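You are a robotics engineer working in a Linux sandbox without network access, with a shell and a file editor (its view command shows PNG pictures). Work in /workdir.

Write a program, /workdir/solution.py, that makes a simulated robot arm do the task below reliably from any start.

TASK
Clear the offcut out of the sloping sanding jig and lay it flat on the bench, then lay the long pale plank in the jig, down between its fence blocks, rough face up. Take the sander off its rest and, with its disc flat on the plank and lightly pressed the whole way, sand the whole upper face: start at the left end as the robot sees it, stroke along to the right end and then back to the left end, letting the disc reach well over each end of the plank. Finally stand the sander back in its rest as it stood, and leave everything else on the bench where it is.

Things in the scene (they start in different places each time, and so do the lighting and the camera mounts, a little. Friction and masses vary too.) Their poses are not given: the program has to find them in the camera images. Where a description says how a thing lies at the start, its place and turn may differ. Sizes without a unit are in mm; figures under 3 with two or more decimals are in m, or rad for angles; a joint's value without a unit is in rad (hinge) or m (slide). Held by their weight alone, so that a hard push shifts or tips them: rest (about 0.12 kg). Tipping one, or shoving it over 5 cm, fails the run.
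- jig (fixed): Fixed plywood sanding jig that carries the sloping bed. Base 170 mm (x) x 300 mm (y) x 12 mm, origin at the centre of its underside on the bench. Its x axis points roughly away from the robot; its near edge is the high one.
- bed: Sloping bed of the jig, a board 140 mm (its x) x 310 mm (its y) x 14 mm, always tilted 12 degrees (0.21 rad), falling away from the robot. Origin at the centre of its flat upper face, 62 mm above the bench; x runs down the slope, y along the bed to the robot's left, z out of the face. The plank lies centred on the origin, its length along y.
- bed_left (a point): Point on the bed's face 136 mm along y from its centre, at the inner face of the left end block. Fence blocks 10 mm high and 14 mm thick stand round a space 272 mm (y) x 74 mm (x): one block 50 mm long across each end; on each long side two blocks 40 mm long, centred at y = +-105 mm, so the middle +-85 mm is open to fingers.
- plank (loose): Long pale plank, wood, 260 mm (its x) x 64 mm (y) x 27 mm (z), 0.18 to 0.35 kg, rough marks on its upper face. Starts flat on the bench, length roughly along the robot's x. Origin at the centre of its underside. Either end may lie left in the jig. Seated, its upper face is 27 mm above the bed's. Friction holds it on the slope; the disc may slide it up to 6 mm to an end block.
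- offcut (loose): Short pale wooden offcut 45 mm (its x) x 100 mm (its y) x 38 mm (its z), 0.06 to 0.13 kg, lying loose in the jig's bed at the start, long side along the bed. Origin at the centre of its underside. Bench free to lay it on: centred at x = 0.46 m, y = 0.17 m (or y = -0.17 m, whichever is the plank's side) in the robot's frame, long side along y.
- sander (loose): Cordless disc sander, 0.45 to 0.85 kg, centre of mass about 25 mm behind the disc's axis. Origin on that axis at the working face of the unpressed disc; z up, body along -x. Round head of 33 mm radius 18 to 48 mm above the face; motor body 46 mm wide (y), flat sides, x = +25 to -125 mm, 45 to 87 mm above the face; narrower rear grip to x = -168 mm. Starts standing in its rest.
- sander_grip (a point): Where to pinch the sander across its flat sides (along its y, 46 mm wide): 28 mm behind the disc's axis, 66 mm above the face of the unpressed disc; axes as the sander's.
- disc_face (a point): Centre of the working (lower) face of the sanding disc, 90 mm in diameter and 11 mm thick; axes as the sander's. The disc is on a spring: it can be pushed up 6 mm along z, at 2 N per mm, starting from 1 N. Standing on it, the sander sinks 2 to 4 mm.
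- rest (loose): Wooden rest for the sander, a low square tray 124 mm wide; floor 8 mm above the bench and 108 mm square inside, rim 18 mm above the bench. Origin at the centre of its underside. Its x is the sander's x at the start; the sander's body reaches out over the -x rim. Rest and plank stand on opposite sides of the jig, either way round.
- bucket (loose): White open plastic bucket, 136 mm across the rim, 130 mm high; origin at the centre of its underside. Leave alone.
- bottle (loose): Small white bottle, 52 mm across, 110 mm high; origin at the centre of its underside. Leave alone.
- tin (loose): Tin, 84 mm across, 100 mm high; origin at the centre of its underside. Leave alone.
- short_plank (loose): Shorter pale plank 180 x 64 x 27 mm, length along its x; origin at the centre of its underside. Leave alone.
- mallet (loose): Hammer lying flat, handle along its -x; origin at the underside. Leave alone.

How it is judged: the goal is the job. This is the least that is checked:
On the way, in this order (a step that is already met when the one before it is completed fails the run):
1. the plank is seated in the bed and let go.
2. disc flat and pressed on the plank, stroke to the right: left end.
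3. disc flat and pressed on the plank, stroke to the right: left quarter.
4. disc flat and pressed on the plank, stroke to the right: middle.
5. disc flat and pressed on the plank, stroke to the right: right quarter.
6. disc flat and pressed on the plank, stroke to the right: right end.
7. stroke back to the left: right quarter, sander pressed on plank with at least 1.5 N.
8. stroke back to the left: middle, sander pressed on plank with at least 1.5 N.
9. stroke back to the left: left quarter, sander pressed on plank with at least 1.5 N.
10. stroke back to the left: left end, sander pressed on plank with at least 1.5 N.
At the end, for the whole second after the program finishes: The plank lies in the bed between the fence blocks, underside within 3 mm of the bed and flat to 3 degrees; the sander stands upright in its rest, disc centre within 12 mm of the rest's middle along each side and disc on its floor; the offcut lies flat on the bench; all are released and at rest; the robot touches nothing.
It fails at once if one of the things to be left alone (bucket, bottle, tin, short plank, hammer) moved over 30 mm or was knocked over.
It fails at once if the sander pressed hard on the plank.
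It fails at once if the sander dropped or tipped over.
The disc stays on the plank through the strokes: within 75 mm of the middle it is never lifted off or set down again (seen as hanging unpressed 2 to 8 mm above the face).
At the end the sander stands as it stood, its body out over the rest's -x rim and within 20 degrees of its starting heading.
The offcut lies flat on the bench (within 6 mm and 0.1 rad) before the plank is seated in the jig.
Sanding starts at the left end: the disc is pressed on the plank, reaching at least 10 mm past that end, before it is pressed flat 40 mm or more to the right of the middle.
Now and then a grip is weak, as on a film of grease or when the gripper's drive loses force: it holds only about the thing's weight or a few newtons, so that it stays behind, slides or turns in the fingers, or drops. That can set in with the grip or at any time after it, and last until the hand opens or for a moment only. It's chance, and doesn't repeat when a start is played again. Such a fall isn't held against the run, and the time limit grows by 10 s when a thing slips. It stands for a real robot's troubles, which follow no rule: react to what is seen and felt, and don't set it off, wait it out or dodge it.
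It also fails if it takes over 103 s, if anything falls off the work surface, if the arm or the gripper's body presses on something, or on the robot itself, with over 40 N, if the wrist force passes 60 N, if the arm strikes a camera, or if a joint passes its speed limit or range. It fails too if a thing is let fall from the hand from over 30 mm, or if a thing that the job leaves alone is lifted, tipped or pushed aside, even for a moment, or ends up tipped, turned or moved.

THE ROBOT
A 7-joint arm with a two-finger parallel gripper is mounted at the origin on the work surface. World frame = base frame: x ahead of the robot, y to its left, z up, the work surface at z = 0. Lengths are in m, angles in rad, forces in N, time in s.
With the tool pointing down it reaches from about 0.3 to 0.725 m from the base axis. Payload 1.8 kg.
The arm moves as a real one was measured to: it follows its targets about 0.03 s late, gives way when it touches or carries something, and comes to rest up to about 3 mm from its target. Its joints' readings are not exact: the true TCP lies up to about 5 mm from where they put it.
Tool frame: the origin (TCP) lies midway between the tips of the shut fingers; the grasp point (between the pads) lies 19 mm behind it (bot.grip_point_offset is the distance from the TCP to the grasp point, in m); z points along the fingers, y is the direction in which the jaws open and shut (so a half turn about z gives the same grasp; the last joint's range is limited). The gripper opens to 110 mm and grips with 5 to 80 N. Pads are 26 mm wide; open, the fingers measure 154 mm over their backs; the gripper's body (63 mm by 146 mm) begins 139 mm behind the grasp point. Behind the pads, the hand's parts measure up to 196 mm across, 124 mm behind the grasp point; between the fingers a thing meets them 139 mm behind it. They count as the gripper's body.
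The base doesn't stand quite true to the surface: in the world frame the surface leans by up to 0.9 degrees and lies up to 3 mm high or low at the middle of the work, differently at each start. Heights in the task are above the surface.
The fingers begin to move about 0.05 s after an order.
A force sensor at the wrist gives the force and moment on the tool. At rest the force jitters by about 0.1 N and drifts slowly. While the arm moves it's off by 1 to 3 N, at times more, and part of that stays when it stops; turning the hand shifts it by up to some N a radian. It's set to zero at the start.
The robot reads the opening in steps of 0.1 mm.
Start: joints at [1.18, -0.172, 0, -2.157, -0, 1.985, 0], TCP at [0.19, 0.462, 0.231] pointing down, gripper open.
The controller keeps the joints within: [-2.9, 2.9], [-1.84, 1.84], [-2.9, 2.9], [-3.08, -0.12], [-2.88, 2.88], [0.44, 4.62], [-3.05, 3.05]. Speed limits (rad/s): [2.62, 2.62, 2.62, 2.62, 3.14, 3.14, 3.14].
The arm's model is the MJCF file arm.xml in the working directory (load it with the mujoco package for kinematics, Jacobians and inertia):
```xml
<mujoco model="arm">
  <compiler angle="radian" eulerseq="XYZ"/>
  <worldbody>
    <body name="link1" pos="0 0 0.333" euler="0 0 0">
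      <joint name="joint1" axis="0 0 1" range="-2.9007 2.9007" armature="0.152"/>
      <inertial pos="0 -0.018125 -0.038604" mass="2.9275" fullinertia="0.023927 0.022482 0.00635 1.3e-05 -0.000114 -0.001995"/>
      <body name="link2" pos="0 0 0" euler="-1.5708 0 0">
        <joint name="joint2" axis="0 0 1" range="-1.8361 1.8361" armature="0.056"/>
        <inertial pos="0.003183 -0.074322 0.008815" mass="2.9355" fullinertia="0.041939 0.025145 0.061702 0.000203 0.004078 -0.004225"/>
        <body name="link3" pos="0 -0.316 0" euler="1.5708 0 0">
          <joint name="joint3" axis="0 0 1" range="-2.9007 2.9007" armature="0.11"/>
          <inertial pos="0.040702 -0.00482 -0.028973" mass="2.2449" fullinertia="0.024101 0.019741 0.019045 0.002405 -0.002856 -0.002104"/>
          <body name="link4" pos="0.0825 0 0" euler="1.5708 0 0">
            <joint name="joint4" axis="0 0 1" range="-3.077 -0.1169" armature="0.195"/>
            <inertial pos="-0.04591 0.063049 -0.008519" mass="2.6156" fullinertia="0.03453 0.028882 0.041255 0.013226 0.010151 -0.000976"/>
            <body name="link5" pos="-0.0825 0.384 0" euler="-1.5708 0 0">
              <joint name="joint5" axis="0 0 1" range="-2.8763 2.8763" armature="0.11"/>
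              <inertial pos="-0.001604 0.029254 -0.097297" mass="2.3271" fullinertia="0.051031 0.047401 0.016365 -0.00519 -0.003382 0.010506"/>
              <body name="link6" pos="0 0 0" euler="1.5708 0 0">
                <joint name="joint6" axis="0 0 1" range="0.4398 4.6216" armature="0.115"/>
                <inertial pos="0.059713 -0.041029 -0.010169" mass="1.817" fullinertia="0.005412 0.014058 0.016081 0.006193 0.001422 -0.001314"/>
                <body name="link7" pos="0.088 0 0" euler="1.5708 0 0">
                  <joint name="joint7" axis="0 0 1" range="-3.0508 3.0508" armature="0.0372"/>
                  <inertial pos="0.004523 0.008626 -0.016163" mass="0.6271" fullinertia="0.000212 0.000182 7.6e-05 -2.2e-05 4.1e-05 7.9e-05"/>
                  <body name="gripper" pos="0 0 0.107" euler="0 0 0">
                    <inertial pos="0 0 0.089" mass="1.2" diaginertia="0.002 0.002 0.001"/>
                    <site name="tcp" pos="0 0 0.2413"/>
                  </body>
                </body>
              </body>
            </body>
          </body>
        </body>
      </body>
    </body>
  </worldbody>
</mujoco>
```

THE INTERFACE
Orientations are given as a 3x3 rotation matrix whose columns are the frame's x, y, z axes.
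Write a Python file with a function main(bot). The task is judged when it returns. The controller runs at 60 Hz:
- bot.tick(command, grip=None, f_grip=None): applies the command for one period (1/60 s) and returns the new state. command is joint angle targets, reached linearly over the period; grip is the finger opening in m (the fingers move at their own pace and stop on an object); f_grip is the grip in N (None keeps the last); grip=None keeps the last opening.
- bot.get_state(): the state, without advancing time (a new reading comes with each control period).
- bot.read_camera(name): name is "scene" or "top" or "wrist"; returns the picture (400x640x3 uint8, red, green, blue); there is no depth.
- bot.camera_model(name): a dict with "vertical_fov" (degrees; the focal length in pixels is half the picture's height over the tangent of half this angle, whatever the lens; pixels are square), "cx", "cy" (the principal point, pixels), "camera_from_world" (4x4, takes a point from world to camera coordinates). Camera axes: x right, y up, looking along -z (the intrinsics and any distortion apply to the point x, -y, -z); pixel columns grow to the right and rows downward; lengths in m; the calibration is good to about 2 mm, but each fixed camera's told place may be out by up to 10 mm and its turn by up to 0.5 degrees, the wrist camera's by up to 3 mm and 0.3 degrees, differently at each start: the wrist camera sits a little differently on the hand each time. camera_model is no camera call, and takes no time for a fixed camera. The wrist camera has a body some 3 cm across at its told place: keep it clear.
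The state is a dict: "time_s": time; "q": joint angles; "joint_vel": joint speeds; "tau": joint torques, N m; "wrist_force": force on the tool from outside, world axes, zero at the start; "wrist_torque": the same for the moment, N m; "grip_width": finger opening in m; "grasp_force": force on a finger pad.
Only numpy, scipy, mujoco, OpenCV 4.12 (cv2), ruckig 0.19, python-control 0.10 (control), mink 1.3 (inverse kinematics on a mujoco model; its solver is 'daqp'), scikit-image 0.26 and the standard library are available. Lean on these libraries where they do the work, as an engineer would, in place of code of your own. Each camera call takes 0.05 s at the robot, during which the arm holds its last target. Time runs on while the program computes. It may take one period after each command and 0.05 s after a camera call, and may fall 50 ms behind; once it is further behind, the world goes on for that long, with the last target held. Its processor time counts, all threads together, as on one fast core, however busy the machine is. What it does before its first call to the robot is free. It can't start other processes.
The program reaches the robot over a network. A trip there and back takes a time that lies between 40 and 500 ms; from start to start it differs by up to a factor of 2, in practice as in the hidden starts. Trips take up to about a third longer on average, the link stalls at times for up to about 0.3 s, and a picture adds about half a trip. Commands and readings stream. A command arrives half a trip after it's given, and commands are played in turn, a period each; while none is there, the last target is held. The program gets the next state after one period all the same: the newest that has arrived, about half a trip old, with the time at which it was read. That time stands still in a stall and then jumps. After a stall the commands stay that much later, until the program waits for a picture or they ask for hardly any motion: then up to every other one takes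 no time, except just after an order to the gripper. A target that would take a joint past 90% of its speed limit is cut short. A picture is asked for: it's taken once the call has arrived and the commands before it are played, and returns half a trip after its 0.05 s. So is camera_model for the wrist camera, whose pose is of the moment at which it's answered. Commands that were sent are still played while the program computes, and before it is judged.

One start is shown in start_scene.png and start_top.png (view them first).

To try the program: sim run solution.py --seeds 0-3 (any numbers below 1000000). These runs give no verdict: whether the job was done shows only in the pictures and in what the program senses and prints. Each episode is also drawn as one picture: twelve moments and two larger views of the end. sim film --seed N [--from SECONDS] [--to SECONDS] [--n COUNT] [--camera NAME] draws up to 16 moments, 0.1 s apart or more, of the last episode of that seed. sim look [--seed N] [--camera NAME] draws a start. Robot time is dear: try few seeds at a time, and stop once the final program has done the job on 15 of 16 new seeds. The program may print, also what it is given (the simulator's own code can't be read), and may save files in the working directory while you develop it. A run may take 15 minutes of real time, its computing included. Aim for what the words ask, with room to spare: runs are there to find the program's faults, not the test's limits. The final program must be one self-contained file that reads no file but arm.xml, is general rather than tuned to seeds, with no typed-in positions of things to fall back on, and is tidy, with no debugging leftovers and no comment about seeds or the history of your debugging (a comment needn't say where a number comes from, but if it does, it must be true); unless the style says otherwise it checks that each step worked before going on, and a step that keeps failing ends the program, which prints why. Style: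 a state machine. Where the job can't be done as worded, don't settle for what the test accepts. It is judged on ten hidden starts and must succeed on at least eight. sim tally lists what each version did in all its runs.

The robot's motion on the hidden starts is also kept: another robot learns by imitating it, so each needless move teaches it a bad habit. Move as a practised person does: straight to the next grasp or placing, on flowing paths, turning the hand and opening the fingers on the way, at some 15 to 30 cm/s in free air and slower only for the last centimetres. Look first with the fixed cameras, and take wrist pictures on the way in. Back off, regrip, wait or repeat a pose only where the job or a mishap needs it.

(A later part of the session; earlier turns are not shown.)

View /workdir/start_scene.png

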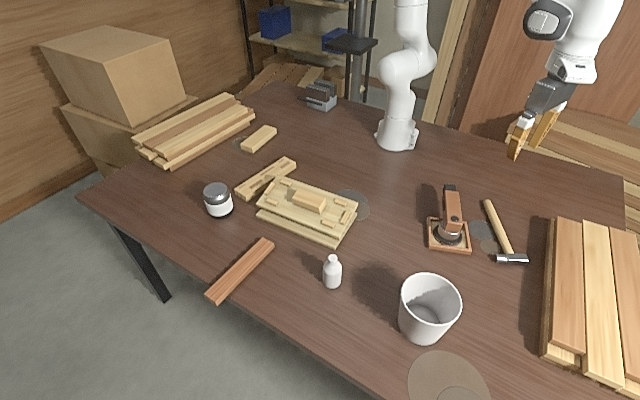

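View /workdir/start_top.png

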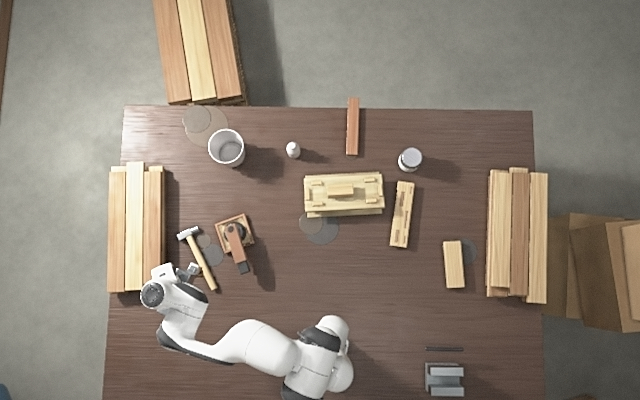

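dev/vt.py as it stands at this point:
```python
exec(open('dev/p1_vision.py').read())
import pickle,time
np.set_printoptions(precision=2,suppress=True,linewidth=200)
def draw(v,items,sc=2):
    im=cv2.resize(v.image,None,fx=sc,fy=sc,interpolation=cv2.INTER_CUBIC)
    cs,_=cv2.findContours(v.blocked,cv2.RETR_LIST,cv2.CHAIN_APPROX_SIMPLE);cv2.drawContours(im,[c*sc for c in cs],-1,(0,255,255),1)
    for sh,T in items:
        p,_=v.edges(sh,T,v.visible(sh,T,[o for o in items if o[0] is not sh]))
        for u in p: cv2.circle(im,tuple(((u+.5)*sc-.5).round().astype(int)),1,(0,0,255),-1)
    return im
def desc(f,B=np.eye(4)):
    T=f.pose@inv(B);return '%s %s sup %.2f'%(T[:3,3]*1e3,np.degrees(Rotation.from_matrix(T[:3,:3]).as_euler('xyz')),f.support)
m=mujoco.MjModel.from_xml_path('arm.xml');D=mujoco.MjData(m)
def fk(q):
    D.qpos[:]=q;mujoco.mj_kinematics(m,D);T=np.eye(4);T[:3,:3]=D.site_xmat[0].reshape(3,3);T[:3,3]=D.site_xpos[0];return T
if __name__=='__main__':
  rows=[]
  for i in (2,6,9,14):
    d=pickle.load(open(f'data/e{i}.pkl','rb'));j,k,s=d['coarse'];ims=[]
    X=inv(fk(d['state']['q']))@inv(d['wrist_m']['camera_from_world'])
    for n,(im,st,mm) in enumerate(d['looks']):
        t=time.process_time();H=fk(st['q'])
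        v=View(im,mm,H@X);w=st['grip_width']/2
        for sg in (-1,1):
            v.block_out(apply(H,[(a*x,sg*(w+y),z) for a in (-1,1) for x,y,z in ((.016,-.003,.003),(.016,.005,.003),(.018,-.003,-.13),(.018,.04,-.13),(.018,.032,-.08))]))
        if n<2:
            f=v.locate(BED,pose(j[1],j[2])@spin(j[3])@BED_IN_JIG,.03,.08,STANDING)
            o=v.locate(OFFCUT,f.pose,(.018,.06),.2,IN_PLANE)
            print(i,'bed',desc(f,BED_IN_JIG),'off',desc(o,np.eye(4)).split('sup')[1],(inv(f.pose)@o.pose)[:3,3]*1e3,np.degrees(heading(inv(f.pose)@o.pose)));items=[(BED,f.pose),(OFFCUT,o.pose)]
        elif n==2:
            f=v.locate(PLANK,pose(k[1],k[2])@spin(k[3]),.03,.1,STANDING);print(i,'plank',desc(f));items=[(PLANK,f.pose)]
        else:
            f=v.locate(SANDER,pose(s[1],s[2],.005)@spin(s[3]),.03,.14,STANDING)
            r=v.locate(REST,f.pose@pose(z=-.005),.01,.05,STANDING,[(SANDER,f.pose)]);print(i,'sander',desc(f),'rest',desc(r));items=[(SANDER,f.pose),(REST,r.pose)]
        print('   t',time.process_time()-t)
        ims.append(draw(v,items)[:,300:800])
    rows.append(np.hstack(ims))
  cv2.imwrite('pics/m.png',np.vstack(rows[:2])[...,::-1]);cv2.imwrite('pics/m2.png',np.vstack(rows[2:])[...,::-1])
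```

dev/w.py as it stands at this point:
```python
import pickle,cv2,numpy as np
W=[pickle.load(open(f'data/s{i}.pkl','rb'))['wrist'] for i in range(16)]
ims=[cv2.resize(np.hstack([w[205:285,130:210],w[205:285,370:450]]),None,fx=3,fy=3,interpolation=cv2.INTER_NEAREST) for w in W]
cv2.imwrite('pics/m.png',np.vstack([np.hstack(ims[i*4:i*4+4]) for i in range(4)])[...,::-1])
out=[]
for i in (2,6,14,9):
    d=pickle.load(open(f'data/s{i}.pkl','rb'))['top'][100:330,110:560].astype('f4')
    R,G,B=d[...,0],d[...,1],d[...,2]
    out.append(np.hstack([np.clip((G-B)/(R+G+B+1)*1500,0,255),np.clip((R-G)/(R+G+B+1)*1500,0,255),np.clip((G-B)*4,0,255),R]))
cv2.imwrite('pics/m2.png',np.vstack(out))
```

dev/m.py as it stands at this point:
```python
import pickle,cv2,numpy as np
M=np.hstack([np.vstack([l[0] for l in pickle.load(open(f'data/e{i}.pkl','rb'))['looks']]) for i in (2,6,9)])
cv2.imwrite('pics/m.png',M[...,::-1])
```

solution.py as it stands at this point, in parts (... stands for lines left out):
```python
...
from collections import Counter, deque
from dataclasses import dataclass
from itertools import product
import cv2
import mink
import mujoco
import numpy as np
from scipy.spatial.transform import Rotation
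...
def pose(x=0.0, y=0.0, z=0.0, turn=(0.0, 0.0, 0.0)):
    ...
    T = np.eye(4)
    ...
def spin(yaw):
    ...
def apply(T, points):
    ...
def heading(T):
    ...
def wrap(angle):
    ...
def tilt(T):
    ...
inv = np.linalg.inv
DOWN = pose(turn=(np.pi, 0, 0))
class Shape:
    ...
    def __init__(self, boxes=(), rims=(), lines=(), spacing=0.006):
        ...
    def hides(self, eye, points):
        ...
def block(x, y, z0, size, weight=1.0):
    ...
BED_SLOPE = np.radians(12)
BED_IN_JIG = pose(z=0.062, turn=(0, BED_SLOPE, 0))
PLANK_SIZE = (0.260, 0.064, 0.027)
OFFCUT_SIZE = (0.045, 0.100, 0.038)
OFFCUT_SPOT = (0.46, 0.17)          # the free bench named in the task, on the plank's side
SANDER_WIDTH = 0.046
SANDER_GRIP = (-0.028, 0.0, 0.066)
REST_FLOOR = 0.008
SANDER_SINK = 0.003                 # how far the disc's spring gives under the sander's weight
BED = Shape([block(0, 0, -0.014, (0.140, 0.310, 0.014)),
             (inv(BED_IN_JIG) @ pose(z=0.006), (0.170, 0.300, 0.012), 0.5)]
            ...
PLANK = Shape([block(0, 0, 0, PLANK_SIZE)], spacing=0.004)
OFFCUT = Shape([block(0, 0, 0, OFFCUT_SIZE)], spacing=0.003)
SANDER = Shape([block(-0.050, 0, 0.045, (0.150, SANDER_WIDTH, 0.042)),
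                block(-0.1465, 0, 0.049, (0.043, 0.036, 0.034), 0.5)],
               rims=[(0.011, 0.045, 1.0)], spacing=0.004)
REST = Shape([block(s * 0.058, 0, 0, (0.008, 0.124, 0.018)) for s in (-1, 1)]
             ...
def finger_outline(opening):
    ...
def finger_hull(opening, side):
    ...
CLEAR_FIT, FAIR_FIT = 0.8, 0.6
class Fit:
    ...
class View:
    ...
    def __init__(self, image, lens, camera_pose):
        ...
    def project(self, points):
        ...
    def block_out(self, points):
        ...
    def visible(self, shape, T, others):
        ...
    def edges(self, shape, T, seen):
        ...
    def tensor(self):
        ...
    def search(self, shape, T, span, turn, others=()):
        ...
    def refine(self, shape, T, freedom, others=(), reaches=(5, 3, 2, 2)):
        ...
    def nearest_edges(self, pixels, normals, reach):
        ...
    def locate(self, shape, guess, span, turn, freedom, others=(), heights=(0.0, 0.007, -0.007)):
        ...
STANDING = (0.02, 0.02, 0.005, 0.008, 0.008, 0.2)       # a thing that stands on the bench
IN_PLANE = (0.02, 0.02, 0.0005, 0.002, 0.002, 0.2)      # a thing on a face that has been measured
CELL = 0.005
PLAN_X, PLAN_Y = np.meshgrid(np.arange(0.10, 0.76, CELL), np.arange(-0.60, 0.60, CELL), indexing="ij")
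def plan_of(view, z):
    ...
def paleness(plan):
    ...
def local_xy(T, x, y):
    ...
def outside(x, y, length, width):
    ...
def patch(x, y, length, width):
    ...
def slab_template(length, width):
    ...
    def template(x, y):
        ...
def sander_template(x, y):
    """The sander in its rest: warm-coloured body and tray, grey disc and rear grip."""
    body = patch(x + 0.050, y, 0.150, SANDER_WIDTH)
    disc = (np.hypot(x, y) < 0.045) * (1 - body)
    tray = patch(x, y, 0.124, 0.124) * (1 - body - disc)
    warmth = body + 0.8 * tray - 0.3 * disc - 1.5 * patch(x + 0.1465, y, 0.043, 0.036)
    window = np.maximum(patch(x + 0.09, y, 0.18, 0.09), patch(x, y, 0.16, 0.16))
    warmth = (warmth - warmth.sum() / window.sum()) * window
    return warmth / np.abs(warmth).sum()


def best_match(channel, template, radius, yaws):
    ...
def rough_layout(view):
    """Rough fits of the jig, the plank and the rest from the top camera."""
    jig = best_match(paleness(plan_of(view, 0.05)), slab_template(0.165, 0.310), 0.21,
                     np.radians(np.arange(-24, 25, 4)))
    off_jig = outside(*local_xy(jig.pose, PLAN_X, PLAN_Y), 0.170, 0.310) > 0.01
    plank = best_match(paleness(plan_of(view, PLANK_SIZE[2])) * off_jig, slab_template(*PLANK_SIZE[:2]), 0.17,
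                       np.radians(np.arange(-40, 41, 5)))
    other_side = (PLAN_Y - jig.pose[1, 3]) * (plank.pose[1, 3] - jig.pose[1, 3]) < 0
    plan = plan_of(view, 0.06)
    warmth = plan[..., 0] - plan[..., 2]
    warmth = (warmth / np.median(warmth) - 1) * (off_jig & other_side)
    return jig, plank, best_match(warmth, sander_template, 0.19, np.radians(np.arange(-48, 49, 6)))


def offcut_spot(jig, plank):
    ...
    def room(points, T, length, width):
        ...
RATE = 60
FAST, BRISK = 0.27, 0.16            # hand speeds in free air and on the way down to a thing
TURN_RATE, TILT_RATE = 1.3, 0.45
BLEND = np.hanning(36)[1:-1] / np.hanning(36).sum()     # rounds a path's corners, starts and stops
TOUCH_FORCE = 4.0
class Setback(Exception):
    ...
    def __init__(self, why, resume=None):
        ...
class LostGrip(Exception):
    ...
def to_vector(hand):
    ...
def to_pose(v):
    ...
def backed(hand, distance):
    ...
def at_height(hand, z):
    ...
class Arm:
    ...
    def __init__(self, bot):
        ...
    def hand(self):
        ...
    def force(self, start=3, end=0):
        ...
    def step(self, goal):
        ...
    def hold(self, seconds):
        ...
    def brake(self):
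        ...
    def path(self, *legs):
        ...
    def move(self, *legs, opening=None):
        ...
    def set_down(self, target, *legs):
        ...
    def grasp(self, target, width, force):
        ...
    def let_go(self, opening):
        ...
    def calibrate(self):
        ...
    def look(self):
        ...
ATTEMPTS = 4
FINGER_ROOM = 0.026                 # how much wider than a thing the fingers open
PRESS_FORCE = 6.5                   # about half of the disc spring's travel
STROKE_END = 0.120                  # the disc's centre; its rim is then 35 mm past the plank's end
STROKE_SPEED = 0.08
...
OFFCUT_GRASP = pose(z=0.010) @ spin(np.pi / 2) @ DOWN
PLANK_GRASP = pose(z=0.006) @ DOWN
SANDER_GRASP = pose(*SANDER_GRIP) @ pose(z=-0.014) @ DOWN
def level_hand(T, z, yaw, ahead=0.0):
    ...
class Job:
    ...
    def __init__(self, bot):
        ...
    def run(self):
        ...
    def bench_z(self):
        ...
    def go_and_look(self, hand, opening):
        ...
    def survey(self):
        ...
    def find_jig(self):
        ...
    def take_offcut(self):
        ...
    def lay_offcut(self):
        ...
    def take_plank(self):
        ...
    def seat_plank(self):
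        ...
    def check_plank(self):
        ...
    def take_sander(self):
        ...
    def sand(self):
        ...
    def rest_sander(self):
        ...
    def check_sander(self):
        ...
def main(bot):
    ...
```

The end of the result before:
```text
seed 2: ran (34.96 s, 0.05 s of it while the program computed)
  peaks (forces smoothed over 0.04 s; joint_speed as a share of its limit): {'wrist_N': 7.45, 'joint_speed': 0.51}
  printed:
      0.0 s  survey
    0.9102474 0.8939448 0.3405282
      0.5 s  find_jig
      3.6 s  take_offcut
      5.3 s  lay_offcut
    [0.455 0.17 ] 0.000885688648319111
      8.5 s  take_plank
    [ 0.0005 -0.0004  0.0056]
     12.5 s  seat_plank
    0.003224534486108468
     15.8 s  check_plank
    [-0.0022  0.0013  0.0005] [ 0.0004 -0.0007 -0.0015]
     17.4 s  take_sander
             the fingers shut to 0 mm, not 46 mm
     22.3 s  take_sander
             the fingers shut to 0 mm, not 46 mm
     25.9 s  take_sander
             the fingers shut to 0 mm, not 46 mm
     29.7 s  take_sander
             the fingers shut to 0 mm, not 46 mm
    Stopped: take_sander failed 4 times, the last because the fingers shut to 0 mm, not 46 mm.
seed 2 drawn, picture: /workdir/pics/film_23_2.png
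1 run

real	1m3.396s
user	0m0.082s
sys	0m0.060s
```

```bash
cd /workdir; cat > dev/show.py <<'E'
import sys
exec(open('solution.py').read())
exec(open('dev/vt.py').read().split("if __name__")[0].split('\n',1)[1])
def load(s): return pickle.load(open(f'data/r{s}.pkl','rb'))
def view(p):
    v=View(p['image'],p['lens'],p['cam']);v.blocked=p['blocked'];return v
if __name__=='__main__':
  ims=[]
  for s in sys.argv[1:]:
    L=load(s)
    for k,p in enumerate(L['pics']):
        F=[f for f in L['fits'] if f[0]==k]
        if not F: continue
        for f in F: print(s,k,f[1],desc(Fit(f[3],f[4])),'from guess',(f[3]-f[2])[:3,3]*1e3)
        ims.append(draw(view(p),[(globals()[f[1]],f[3]) for f in F if f[1]!='?'])[:,240:880])
  while len(ims)%3: ims.append(ims[0]*0)
  cv2.imwrite('pics/m.png',np.vstack([np.hstack(ims[i:i+3]) for i in range(0,len(ims),3)])[...,::-1])
E
python dev/show.py 2
```

View /workdir/pics/m.png

View /workdir/pics/film_23_2.png

```text
2 2 BED [575.87 -49.75  62.94] [ 0.51 11.75 -6.03] sup 0.89 from guess [-4.13  0.25  0.94]
2 2 OFFCUT [578.36 -30.49  62.95] [ 0.49 11.75 -6.16] sup 0.83 from guess [ 2.49 19.26  0.01]
2 3 PLANK [500.5  302.79   4.8 ] [ 0.06 -0.14  4.48] sup 1.00 from guess [-10.38   2.54   3.87]
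2 4 BED [573.97 -48.25  63.91] [ 0.73 11.98 -6.12] sup 0.83 from guess [-1.91  1.5   0.98]
2 4 PLANK [573.94 -48.92  62.33] [-11.81   0.75 -96.27] sup 0.88 from guess [-0.02 -0.67 -1.59]
2 5 SANDER [ 407.01 -522.6     3.77] [  0.01  -0.   -14.04] sup 0.35 from guess [ 21.14 -27.84  -2.17]
2 5 REST [ 400.88 -507.79   -8.39] [ -0.02  -0.05 -18.99] sup 0.27 from guess [-6.14 14.8  -7.16]
2 6 SANDER [ 418.41 -531.61    0.94] [  0.03  -0.08 -19.86] sup 0.57 from guess [ 17.53 -23.82   4.33]
2 6 REST [ 413.9  -515.93  -12.05] [  0.05  -0.08 -18.18] sup 0.07 from guess [-4.51 15.68 -8.  ]
2 7 SANDER [ 417.84 -542.56  -15.4 ] [  0.01   0.05 -20.01] sup 0.55 from guess [  3.95 -26.63  -8.34]
2 7 REST [ 403.37 -552.4   -13.94] [  0.07   0.05 -19.79] sup 0.23 from guess [-14.46  -9.84   6.46]
2 8 SANDER [ 414.31 -544.03   -1.41] [  0.39   0.27 -20.03] sup 0.62 from guess [10.94  8.37  7.53]
2 8 REST [ 401.   -547.04  -12.64] [  0.44   0.26 -17.79] sup 0.18 from guess [-13.31  -3.04  -6.23]
```

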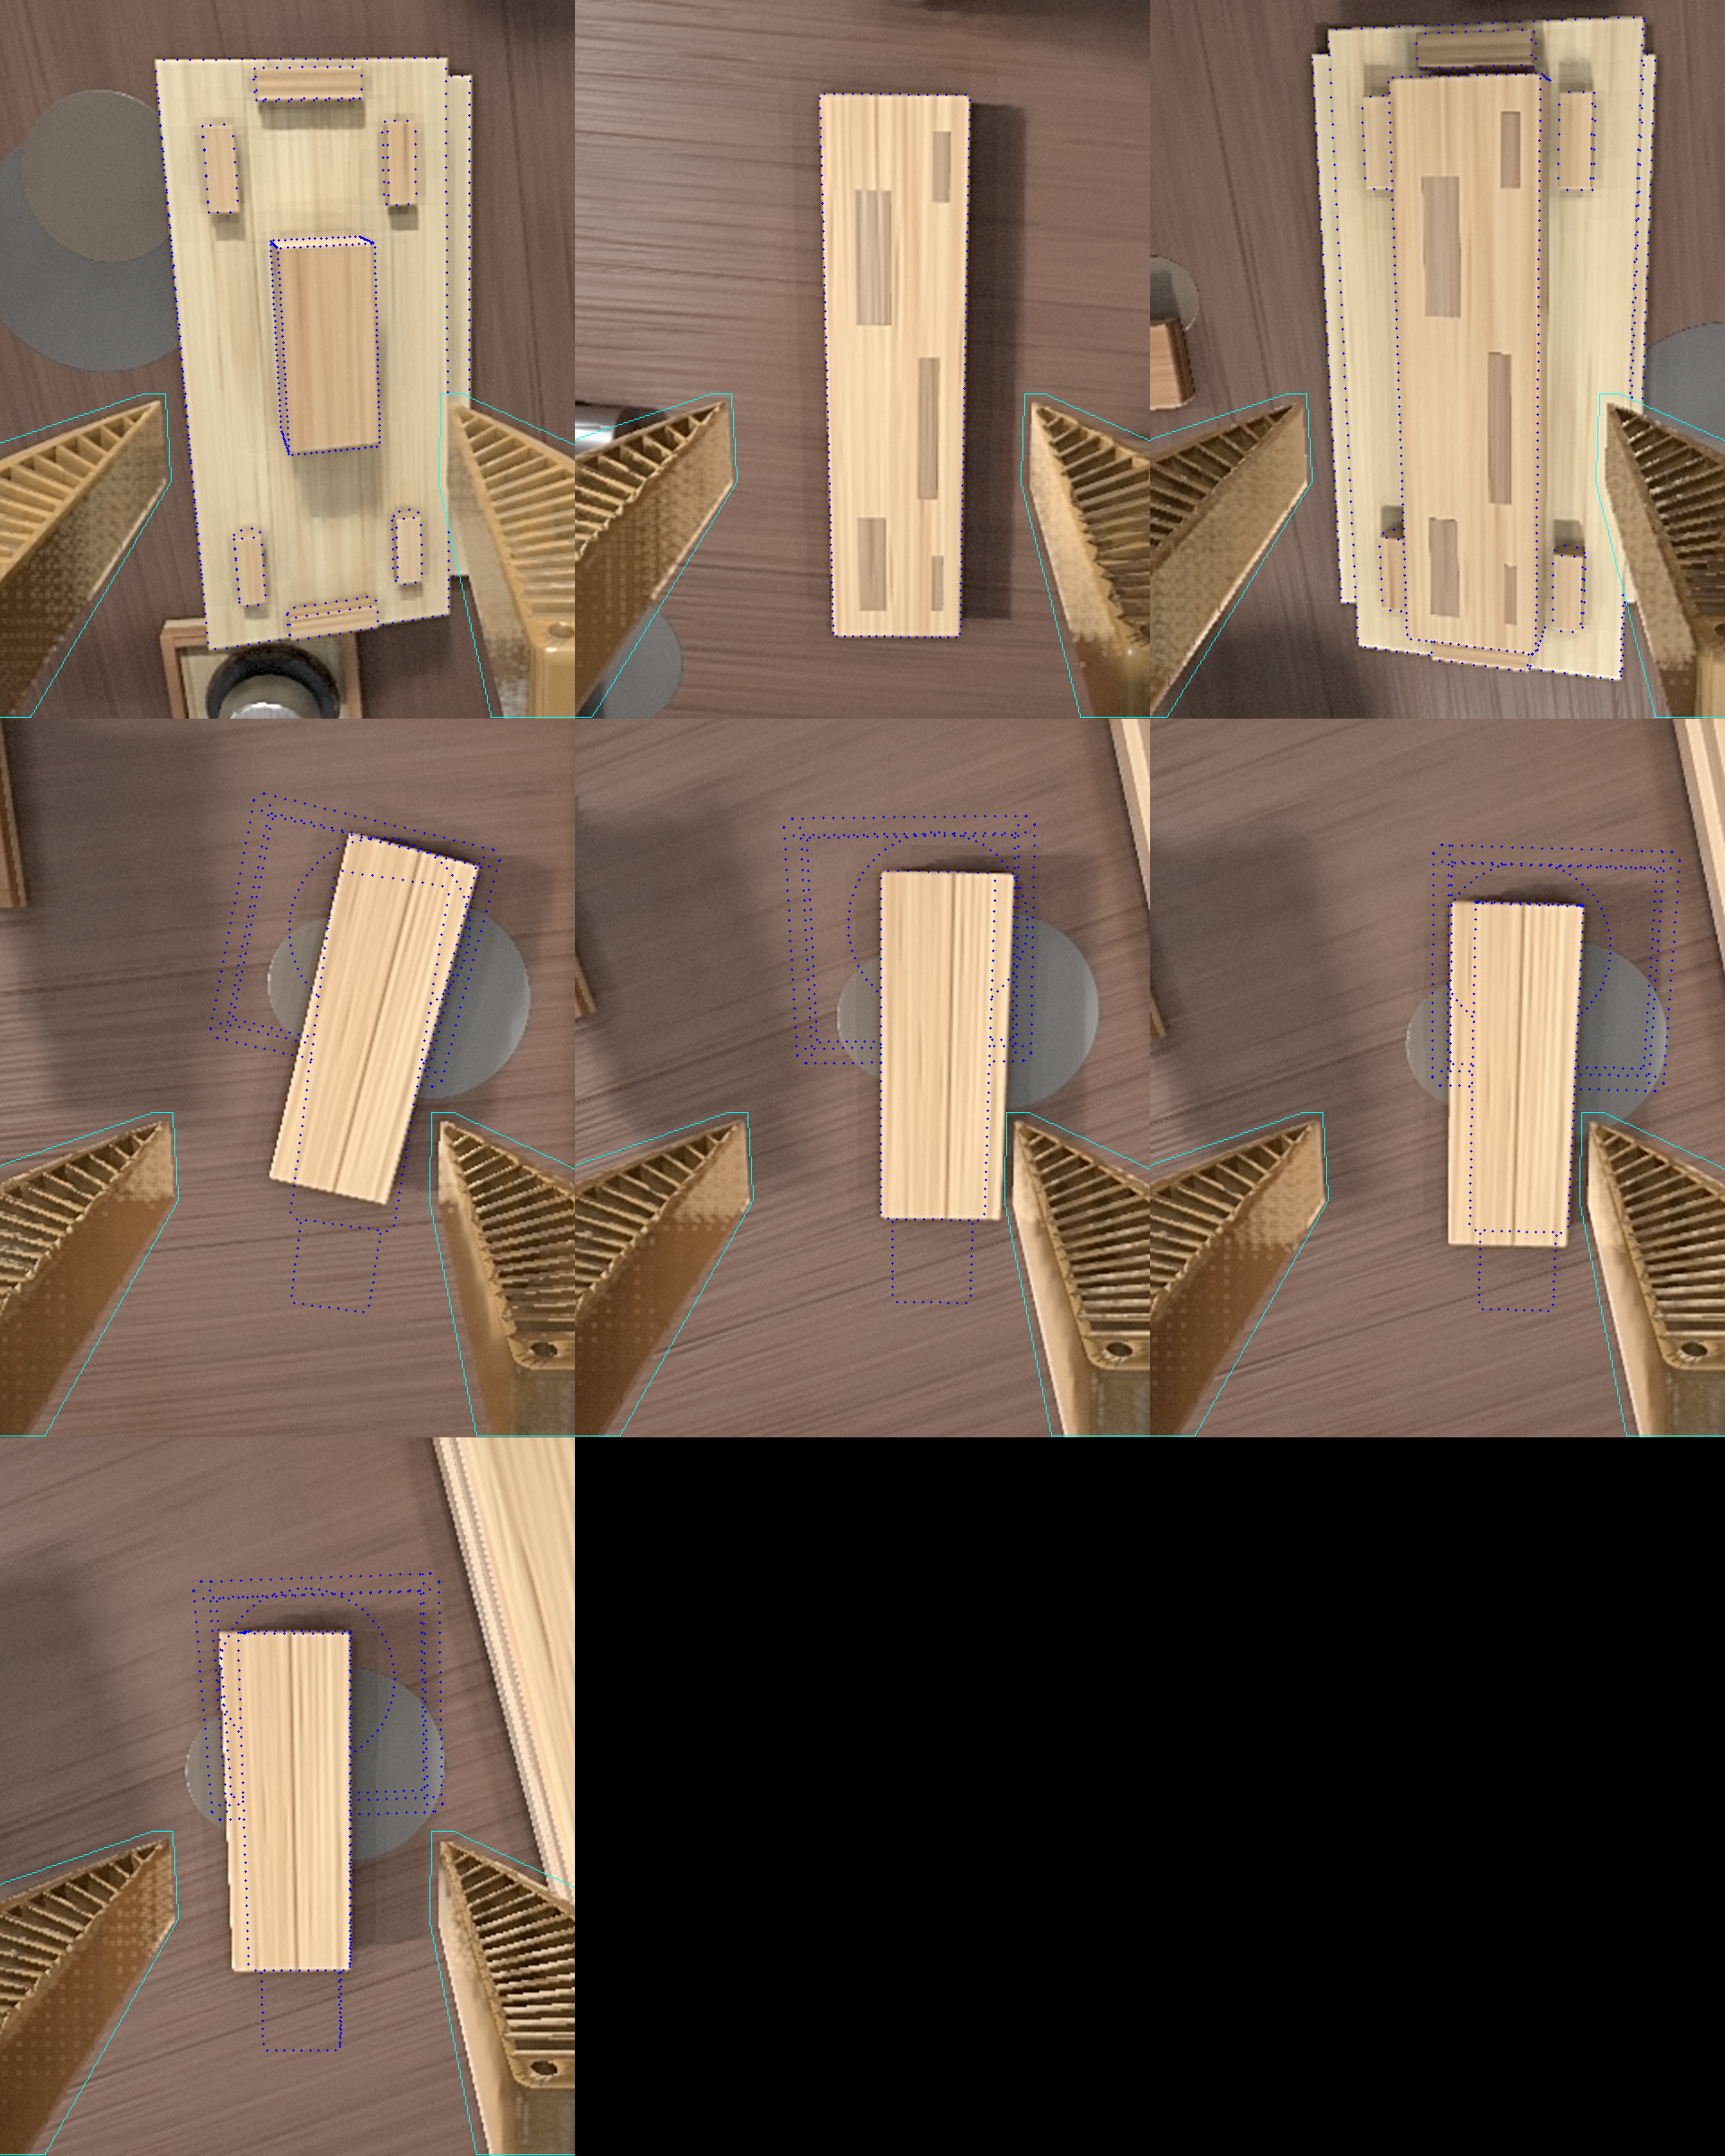

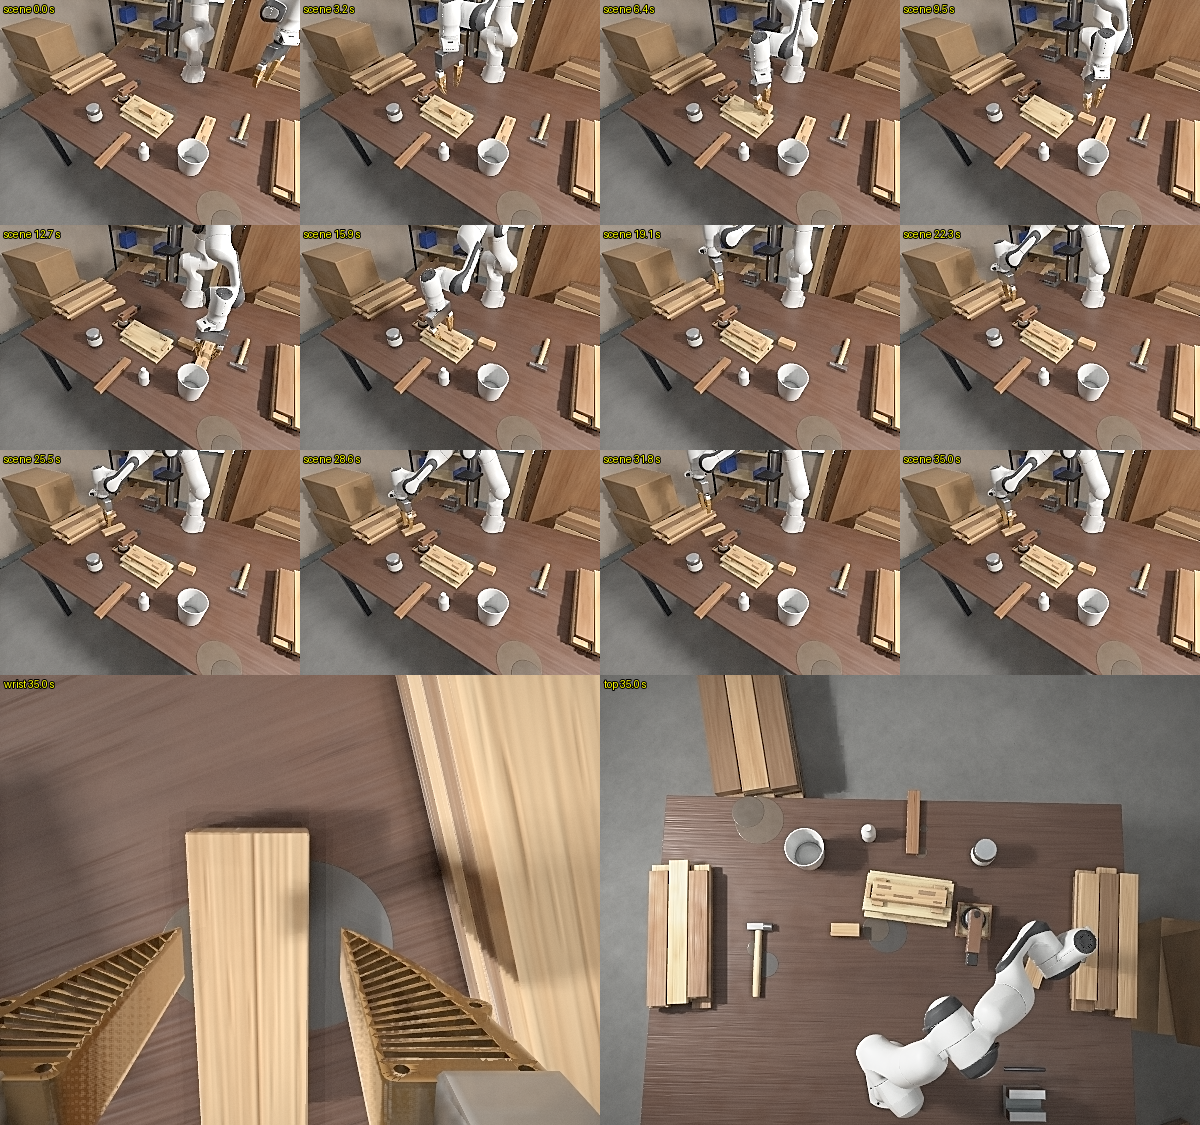

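```bash
cd /workdir; python - <<'E'
s=open('dev/p2_plan.py').read()
s=s.replace('''    warmth = (warmth / np.median(warmth) - 1) * (off_jig & other_side)
''','''    warmth = np.clip(warmth / np.median(warmth) - 1, -1, 0.5) * (off_jig & other_side)
''').replace('body + 0.8 * tray - 0.3 * disc - 1.5 * patch','body + tray - disc - 2.5 * patch')
open('dev/p2_plan.py','w').write(s)
E
cat dev/p[1-4]_*.py > solution.py
cat > dev/ct.py <<'E'
exec(open('dev/show.py').read().split("if __name__=='__main__':\n  ims")[0])
import glob
bm=best_match
def best_match(ch,t,r,y):
    f=bm(ch,t,r,y);ch=ch.copy()
    x,yy=local_xy(f.pose,PLAN_X,PLAN_Y)
    ch[outside(x+(.05 if t is sander_template else 0),yy,.3,.33 if r>.2 else .14)<0]=0
    g=bm(ch,t,r,y);print('| %.3f %.3f %4.0f  %.2f/%.2f'%(*f.pose[:2,3],np.degrees(heading(f.pose)),f.support,g.support),end=' ');return f
for i in range(16):
    d=pickle.load(open(f'data/s{i}.pkl','rb'));print(i,end=' ');j,p,r=rough_layout(View(d['top'],d['top_m'],inv(d['top_m']['camera_from_world'])));print(offcut_spot(j.pose,p.pose)*1e3)
for f in sorted(glob.glob('data/r*.pkl')):
    print(f,end=' ');rough_layout(view(pickle.load(open(f,'rb'))['pics'][0]));print()
E
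python dev/ct.py
cat > dev/sm.py <<'E'
exec(open('dev/show.py').read().split("if __name__=='__main__':\n  ims")[0])
Vs=[]
for i in (2,6,9,14):
    d=pickle.load(open(f'data/e{i}.pkl','rb'));im,st,mm=d['looks'][3];s=d['coarse'][2]
    v=View(im,mm,inv(mm['camera_from_world']))
    for sg in (-1,1):v.block_out(apply(fk(st['q']),finger_hull(st['grip_width'],sg)))
    f=v.locate(SANDER,pose(s[1],s[2],.005)@spin(s[3]),.03,.14,STANDING)
    r=v.locate(REST,f.pose@pose(z=-.005),.01,.05,STANDING,[(SANDER,f.pose)])
    print(desc(f),desc(r),apply(inv(f.pose),v.camera[:3,3]))
    T=f.pose.copy();T[2,3]=r.pose[2,3]+.005
    o=[]
    for z in (.011,.087):
        X,Y=np.meshgrid(np.arange(.07,-.19,-.00025),np.arange(.06,-.06,-.00025),indexing='ij')
        uv=v.project(apply(T,np.dstack([X,Y,0*X+z]))).astype('f4');g=cv2.remap(im,uv,None,cv2.INTER_CUBIC);g[::40,::4]=255;g[::4,::40]=255;o.append(g)
    Vs.append(np.hstack(o))
cv2.imwrite('pics/m.png',np.vstack([np.hstack(Vs[:2]),np.hstack(Vs[2:])])[...,::-1])
E
python dev/sm.py
```

View /workdir/pics/m.png

```text
0 | 0.565 -0.025   -8  0.93/0.37 | 0.430 -0.325    0  0.90/0.64 | 0.500 0.355    6  0.31/0.24 [ 390. -170.]
1 | 0.555 0.090    8  0.83/0.39 | 0.460 -0.270    5  0.89/0.63 | 0.405 0.355  -12  0.36/0.25 [ 450. -135.]
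2 | 0.580 -0.050   -8  0.91/0.23 | 0.515 0.300    5  0.89/0.64 | 0.510 -0.285   -6  0.32/0.18 [460. 170.]
3 | 0.605 -0.040    0  0.91/0.38 | 0.480 -0.290   -5  0.92/0.64 | 0.425 0.275   12  0.31/0.24 [ 450. -150.]
4 | 0.600 0.000   -8  0.91/0.21 | 0.465 0.370   15  0.90/0.50 | 0.475 -0.330   30  0.34/0.24 [460. 170.]
5 | 0.615 -0.015   -4  0.88/0.23 | 0.445 0.360   10  0.91/0.62 | 0.535 -0.310   24  0.34/0.20 [460. 170.]
6 | 0.580 -0.025    0  0.91/0.27 | 0.555 -0.290  -15  0.89/0.64 | 0.440 0.350   12  0.27/0.24 [ 425. -150.]
7 | 0.585 0.015   -4  0.89/0.23 | 0.490 0.300  -10  0.79/0.63 | 0.555 -0.360    6  0.28/0.20 [440. 170.]
8 | 0.600 -0.015    4  0.92/0.29 | 0.500 -0.310  -10  0.92/0.64 | 0.490 0.250   18  0.29/0.24 [ 455. -170.]
9 | 0.575 -0.055    4  0.90/0.30 | 0.525 -0.310    5  0.91/0.64 | 0.480 0.330   24  0.32/0.22 [ 425. -170.]
10 | 0.600 -0.010   -8  0.91/0.24 | 0.550 -0.275   20  0.91/0.63 | 0.530 0.315   18  0.29/0.24 [ 425. -170.]
11 | 0.565 -0.050   -8  0.91/0.24 | 0.515 -0.370  -15  0.89/0.64 | 0.390 0.365  -24  0.33/0.24 [ 395. -145.]
12 | 0.610 0.035   -4  0.90/0.34 | 0.470 -0.275  -10  0.86/0.64 | 0.465 0.375  -12  0.36/0.27 [ 445. -135.]
13 | 0.630 -0.030   -4  0.88/0.24 | 0.460 0.310  -10  0.90/0.65 | 0.495 -0.295   18  0.30/0.23 [460. 170.]
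14 | 0.580 0.045    8  0.89/0.35 | 0.425 -0.340    0  0.89/0.63 | 0.515 0.355  -12  0.33/0.28 [ 460. -170.]
15 | 0.605 0.075   -8  0.87/0.26 | 0.480 0.305   10  0.89/0.64 | 0.495 -0.280  -18  0.29/0.16 [460. 165.]
data/r2.pkl | 0.580 -0.050   -8  0.91/0.23 | 0.515 0.300    5  0.89/0.64 | 0.510 -0.285   -6  0.32/0.18 
[ 501.18 -289.05   -0.68] [ 0.26 -0.19 -5.85] sup 0.86 [ 498.   -289.77   -0.5 ] [ 0.28 -0.21 -3.85] sup 0.79 [ 0.06 -0.01  0.42]
[440.56 363.55   9.13] [ 0.11 -0.21 16.94] sup 0.78 [444.26 367.54   9.14] [ 0.07 -0.17 17.14] sup 0.81 [ 0.05 -0.02  0.41]
[469.59 334.31   1.3 ] [-0.02 -0.05 26.58] sup 0.89 [472.17 333.83   2.32] [-0.04 -0.05 25.31] sup 0.80 [ 0.07 -0.02  0.42]
[523.86 358.36   0.68] [ 0.   -0.22 -6.24] sup 0.81 [526.52 357.07   1.18] [-0.01 -0.28 -4.94] sup 0.79 [ 0.05 -0.02  0.42]
```

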